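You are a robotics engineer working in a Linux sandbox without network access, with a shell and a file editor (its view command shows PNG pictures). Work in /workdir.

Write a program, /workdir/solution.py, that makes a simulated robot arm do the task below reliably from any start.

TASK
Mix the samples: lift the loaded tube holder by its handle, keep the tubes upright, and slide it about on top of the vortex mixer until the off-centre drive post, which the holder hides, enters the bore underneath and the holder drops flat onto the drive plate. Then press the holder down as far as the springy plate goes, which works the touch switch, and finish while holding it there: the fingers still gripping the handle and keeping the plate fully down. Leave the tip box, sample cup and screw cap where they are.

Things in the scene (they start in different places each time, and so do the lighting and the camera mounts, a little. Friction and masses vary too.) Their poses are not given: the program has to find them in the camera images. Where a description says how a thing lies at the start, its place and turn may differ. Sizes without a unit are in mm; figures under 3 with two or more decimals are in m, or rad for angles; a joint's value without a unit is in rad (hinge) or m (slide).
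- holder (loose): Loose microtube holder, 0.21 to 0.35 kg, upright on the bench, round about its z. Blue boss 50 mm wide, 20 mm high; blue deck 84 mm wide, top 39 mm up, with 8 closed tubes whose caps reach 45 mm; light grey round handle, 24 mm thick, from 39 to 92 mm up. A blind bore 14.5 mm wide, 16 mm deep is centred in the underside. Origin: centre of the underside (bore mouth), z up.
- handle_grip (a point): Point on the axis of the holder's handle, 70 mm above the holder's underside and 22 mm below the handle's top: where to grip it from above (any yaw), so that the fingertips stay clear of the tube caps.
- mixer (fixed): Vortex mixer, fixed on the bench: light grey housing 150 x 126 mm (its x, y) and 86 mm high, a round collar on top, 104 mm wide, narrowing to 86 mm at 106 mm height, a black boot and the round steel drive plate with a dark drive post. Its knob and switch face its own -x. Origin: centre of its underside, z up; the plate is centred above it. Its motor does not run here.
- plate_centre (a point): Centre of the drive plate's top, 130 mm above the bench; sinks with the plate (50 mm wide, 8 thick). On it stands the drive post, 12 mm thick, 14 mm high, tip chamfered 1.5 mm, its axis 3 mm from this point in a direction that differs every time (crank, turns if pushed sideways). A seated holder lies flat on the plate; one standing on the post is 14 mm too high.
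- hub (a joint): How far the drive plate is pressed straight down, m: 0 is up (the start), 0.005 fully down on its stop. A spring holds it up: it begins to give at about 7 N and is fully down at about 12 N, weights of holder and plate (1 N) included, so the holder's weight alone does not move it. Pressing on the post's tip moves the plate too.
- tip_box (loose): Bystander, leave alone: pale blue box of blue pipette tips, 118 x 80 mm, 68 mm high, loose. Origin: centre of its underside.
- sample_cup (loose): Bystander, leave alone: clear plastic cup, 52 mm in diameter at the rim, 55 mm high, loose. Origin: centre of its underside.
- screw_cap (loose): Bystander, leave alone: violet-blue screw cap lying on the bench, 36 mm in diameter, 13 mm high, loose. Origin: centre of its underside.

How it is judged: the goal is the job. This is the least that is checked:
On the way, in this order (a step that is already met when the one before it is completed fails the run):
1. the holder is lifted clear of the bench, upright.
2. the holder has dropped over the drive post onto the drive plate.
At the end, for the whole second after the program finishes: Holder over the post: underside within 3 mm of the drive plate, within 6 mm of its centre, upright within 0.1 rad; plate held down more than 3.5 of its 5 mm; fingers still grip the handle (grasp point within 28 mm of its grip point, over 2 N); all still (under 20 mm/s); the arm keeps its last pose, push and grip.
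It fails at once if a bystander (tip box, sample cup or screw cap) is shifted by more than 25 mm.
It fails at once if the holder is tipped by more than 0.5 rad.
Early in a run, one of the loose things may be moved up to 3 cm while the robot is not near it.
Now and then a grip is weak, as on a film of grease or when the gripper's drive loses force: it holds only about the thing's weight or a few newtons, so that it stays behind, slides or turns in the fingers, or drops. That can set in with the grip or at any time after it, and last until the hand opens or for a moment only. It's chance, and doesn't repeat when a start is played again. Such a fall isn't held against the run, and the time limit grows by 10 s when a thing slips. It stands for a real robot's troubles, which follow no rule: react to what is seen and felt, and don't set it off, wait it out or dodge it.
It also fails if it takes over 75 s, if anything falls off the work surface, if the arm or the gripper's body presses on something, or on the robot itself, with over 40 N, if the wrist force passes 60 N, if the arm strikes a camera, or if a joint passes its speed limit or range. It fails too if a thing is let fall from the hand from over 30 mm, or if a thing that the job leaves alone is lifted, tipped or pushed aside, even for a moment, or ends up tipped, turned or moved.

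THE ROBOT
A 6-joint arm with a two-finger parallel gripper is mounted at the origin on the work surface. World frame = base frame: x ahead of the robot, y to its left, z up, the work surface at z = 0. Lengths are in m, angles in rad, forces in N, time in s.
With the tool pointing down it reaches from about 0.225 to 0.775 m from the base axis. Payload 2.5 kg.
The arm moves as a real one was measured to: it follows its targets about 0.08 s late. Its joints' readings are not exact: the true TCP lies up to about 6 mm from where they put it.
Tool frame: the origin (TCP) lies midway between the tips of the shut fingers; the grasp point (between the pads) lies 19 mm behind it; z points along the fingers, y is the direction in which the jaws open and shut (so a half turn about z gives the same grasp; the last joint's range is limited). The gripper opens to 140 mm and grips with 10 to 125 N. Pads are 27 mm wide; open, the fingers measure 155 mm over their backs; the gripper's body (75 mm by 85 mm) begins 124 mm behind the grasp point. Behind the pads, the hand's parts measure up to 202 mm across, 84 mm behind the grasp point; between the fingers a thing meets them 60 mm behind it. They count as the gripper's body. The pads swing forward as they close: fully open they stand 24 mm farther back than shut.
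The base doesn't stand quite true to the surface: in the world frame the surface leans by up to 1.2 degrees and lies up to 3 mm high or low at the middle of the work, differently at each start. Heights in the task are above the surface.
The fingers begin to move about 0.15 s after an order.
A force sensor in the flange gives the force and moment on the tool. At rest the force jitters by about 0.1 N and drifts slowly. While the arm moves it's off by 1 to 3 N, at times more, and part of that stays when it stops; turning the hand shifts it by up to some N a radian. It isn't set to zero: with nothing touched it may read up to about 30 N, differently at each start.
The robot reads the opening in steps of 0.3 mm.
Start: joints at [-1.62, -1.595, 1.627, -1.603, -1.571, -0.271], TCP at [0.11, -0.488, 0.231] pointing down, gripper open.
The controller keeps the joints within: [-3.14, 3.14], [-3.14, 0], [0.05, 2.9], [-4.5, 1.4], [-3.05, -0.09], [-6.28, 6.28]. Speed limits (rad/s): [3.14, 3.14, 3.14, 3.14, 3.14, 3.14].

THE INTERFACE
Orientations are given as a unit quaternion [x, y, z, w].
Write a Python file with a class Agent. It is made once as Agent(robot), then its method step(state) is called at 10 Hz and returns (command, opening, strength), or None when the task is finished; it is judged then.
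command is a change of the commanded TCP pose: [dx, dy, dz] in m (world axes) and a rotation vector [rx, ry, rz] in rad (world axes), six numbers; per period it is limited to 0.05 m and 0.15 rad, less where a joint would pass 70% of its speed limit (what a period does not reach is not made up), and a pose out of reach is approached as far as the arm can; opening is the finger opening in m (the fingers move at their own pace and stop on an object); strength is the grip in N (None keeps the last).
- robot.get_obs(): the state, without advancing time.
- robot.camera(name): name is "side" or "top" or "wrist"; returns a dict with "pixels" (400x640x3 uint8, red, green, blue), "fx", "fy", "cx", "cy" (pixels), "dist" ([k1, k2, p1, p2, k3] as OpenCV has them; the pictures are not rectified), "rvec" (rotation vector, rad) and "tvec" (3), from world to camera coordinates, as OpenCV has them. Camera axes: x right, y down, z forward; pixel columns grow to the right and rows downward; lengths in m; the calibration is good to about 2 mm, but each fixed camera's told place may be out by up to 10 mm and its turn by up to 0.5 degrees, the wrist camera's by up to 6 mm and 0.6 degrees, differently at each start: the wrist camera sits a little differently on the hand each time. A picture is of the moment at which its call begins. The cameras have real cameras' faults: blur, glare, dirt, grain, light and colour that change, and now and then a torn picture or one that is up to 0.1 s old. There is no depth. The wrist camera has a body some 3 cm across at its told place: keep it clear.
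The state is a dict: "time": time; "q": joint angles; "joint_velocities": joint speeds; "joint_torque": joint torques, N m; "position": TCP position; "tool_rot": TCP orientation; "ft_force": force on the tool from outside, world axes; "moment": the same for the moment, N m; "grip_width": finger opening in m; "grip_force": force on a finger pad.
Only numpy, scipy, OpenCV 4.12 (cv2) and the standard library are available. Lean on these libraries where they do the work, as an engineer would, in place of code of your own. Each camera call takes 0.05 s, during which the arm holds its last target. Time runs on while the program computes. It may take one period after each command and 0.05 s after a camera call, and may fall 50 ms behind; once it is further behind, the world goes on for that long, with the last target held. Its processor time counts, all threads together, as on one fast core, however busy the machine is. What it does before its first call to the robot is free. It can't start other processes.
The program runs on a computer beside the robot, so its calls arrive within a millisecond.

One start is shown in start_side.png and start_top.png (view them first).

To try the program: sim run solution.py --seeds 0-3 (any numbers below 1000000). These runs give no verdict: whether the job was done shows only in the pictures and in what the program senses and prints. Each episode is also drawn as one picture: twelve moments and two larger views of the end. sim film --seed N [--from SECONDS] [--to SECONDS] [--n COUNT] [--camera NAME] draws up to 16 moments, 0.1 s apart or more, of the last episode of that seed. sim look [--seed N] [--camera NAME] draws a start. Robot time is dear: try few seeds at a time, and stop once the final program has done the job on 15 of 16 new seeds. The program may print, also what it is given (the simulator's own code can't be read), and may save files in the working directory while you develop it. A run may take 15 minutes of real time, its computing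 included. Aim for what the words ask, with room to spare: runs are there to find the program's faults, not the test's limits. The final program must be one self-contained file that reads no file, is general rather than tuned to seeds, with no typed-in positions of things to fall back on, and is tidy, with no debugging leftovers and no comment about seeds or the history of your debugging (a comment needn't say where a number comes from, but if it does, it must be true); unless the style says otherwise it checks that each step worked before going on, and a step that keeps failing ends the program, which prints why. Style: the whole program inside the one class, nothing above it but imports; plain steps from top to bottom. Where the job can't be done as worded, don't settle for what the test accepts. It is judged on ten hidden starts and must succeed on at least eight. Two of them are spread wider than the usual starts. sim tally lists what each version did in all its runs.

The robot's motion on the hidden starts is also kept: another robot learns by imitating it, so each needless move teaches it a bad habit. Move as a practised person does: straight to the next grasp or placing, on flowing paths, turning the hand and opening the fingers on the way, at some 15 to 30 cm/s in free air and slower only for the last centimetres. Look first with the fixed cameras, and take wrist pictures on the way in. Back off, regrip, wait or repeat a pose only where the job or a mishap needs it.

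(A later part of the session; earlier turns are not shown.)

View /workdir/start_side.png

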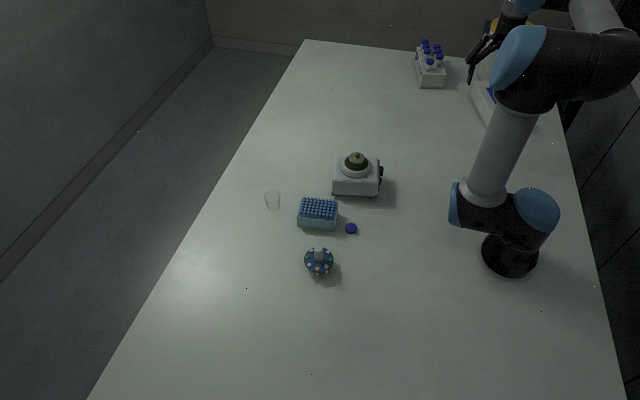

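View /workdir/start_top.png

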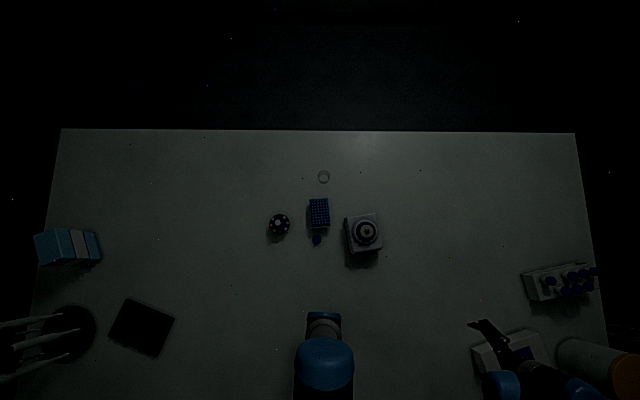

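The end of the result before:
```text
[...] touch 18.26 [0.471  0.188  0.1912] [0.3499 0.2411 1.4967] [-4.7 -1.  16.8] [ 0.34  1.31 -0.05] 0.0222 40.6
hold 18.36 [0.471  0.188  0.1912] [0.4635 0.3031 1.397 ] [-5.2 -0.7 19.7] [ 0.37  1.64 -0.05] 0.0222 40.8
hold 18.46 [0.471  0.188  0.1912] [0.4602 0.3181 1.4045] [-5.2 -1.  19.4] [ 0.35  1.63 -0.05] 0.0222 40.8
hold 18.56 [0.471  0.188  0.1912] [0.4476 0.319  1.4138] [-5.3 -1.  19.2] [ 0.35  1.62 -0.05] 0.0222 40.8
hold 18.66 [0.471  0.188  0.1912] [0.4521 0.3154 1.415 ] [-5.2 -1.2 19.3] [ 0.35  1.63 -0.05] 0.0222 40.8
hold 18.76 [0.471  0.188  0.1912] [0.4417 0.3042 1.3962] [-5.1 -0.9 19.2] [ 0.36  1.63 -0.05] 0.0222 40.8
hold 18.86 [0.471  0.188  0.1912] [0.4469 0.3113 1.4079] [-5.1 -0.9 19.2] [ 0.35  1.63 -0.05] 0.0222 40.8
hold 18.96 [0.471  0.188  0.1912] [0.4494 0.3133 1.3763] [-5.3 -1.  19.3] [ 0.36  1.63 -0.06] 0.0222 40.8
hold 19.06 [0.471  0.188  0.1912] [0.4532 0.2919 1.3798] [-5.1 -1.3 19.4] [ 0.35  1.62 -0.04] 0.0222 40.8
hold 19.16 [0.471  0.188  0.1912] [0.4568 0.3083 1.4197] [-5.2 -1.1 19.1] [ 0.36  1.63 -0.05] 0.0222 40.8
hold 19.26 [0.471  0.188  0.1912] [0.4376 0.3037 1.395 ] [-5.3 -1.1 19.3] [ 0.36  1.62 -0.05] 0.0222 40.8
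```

View /workdir/pics/w3.png

View /workdir/pics/w4.png

View /workdir/pics/w2.png

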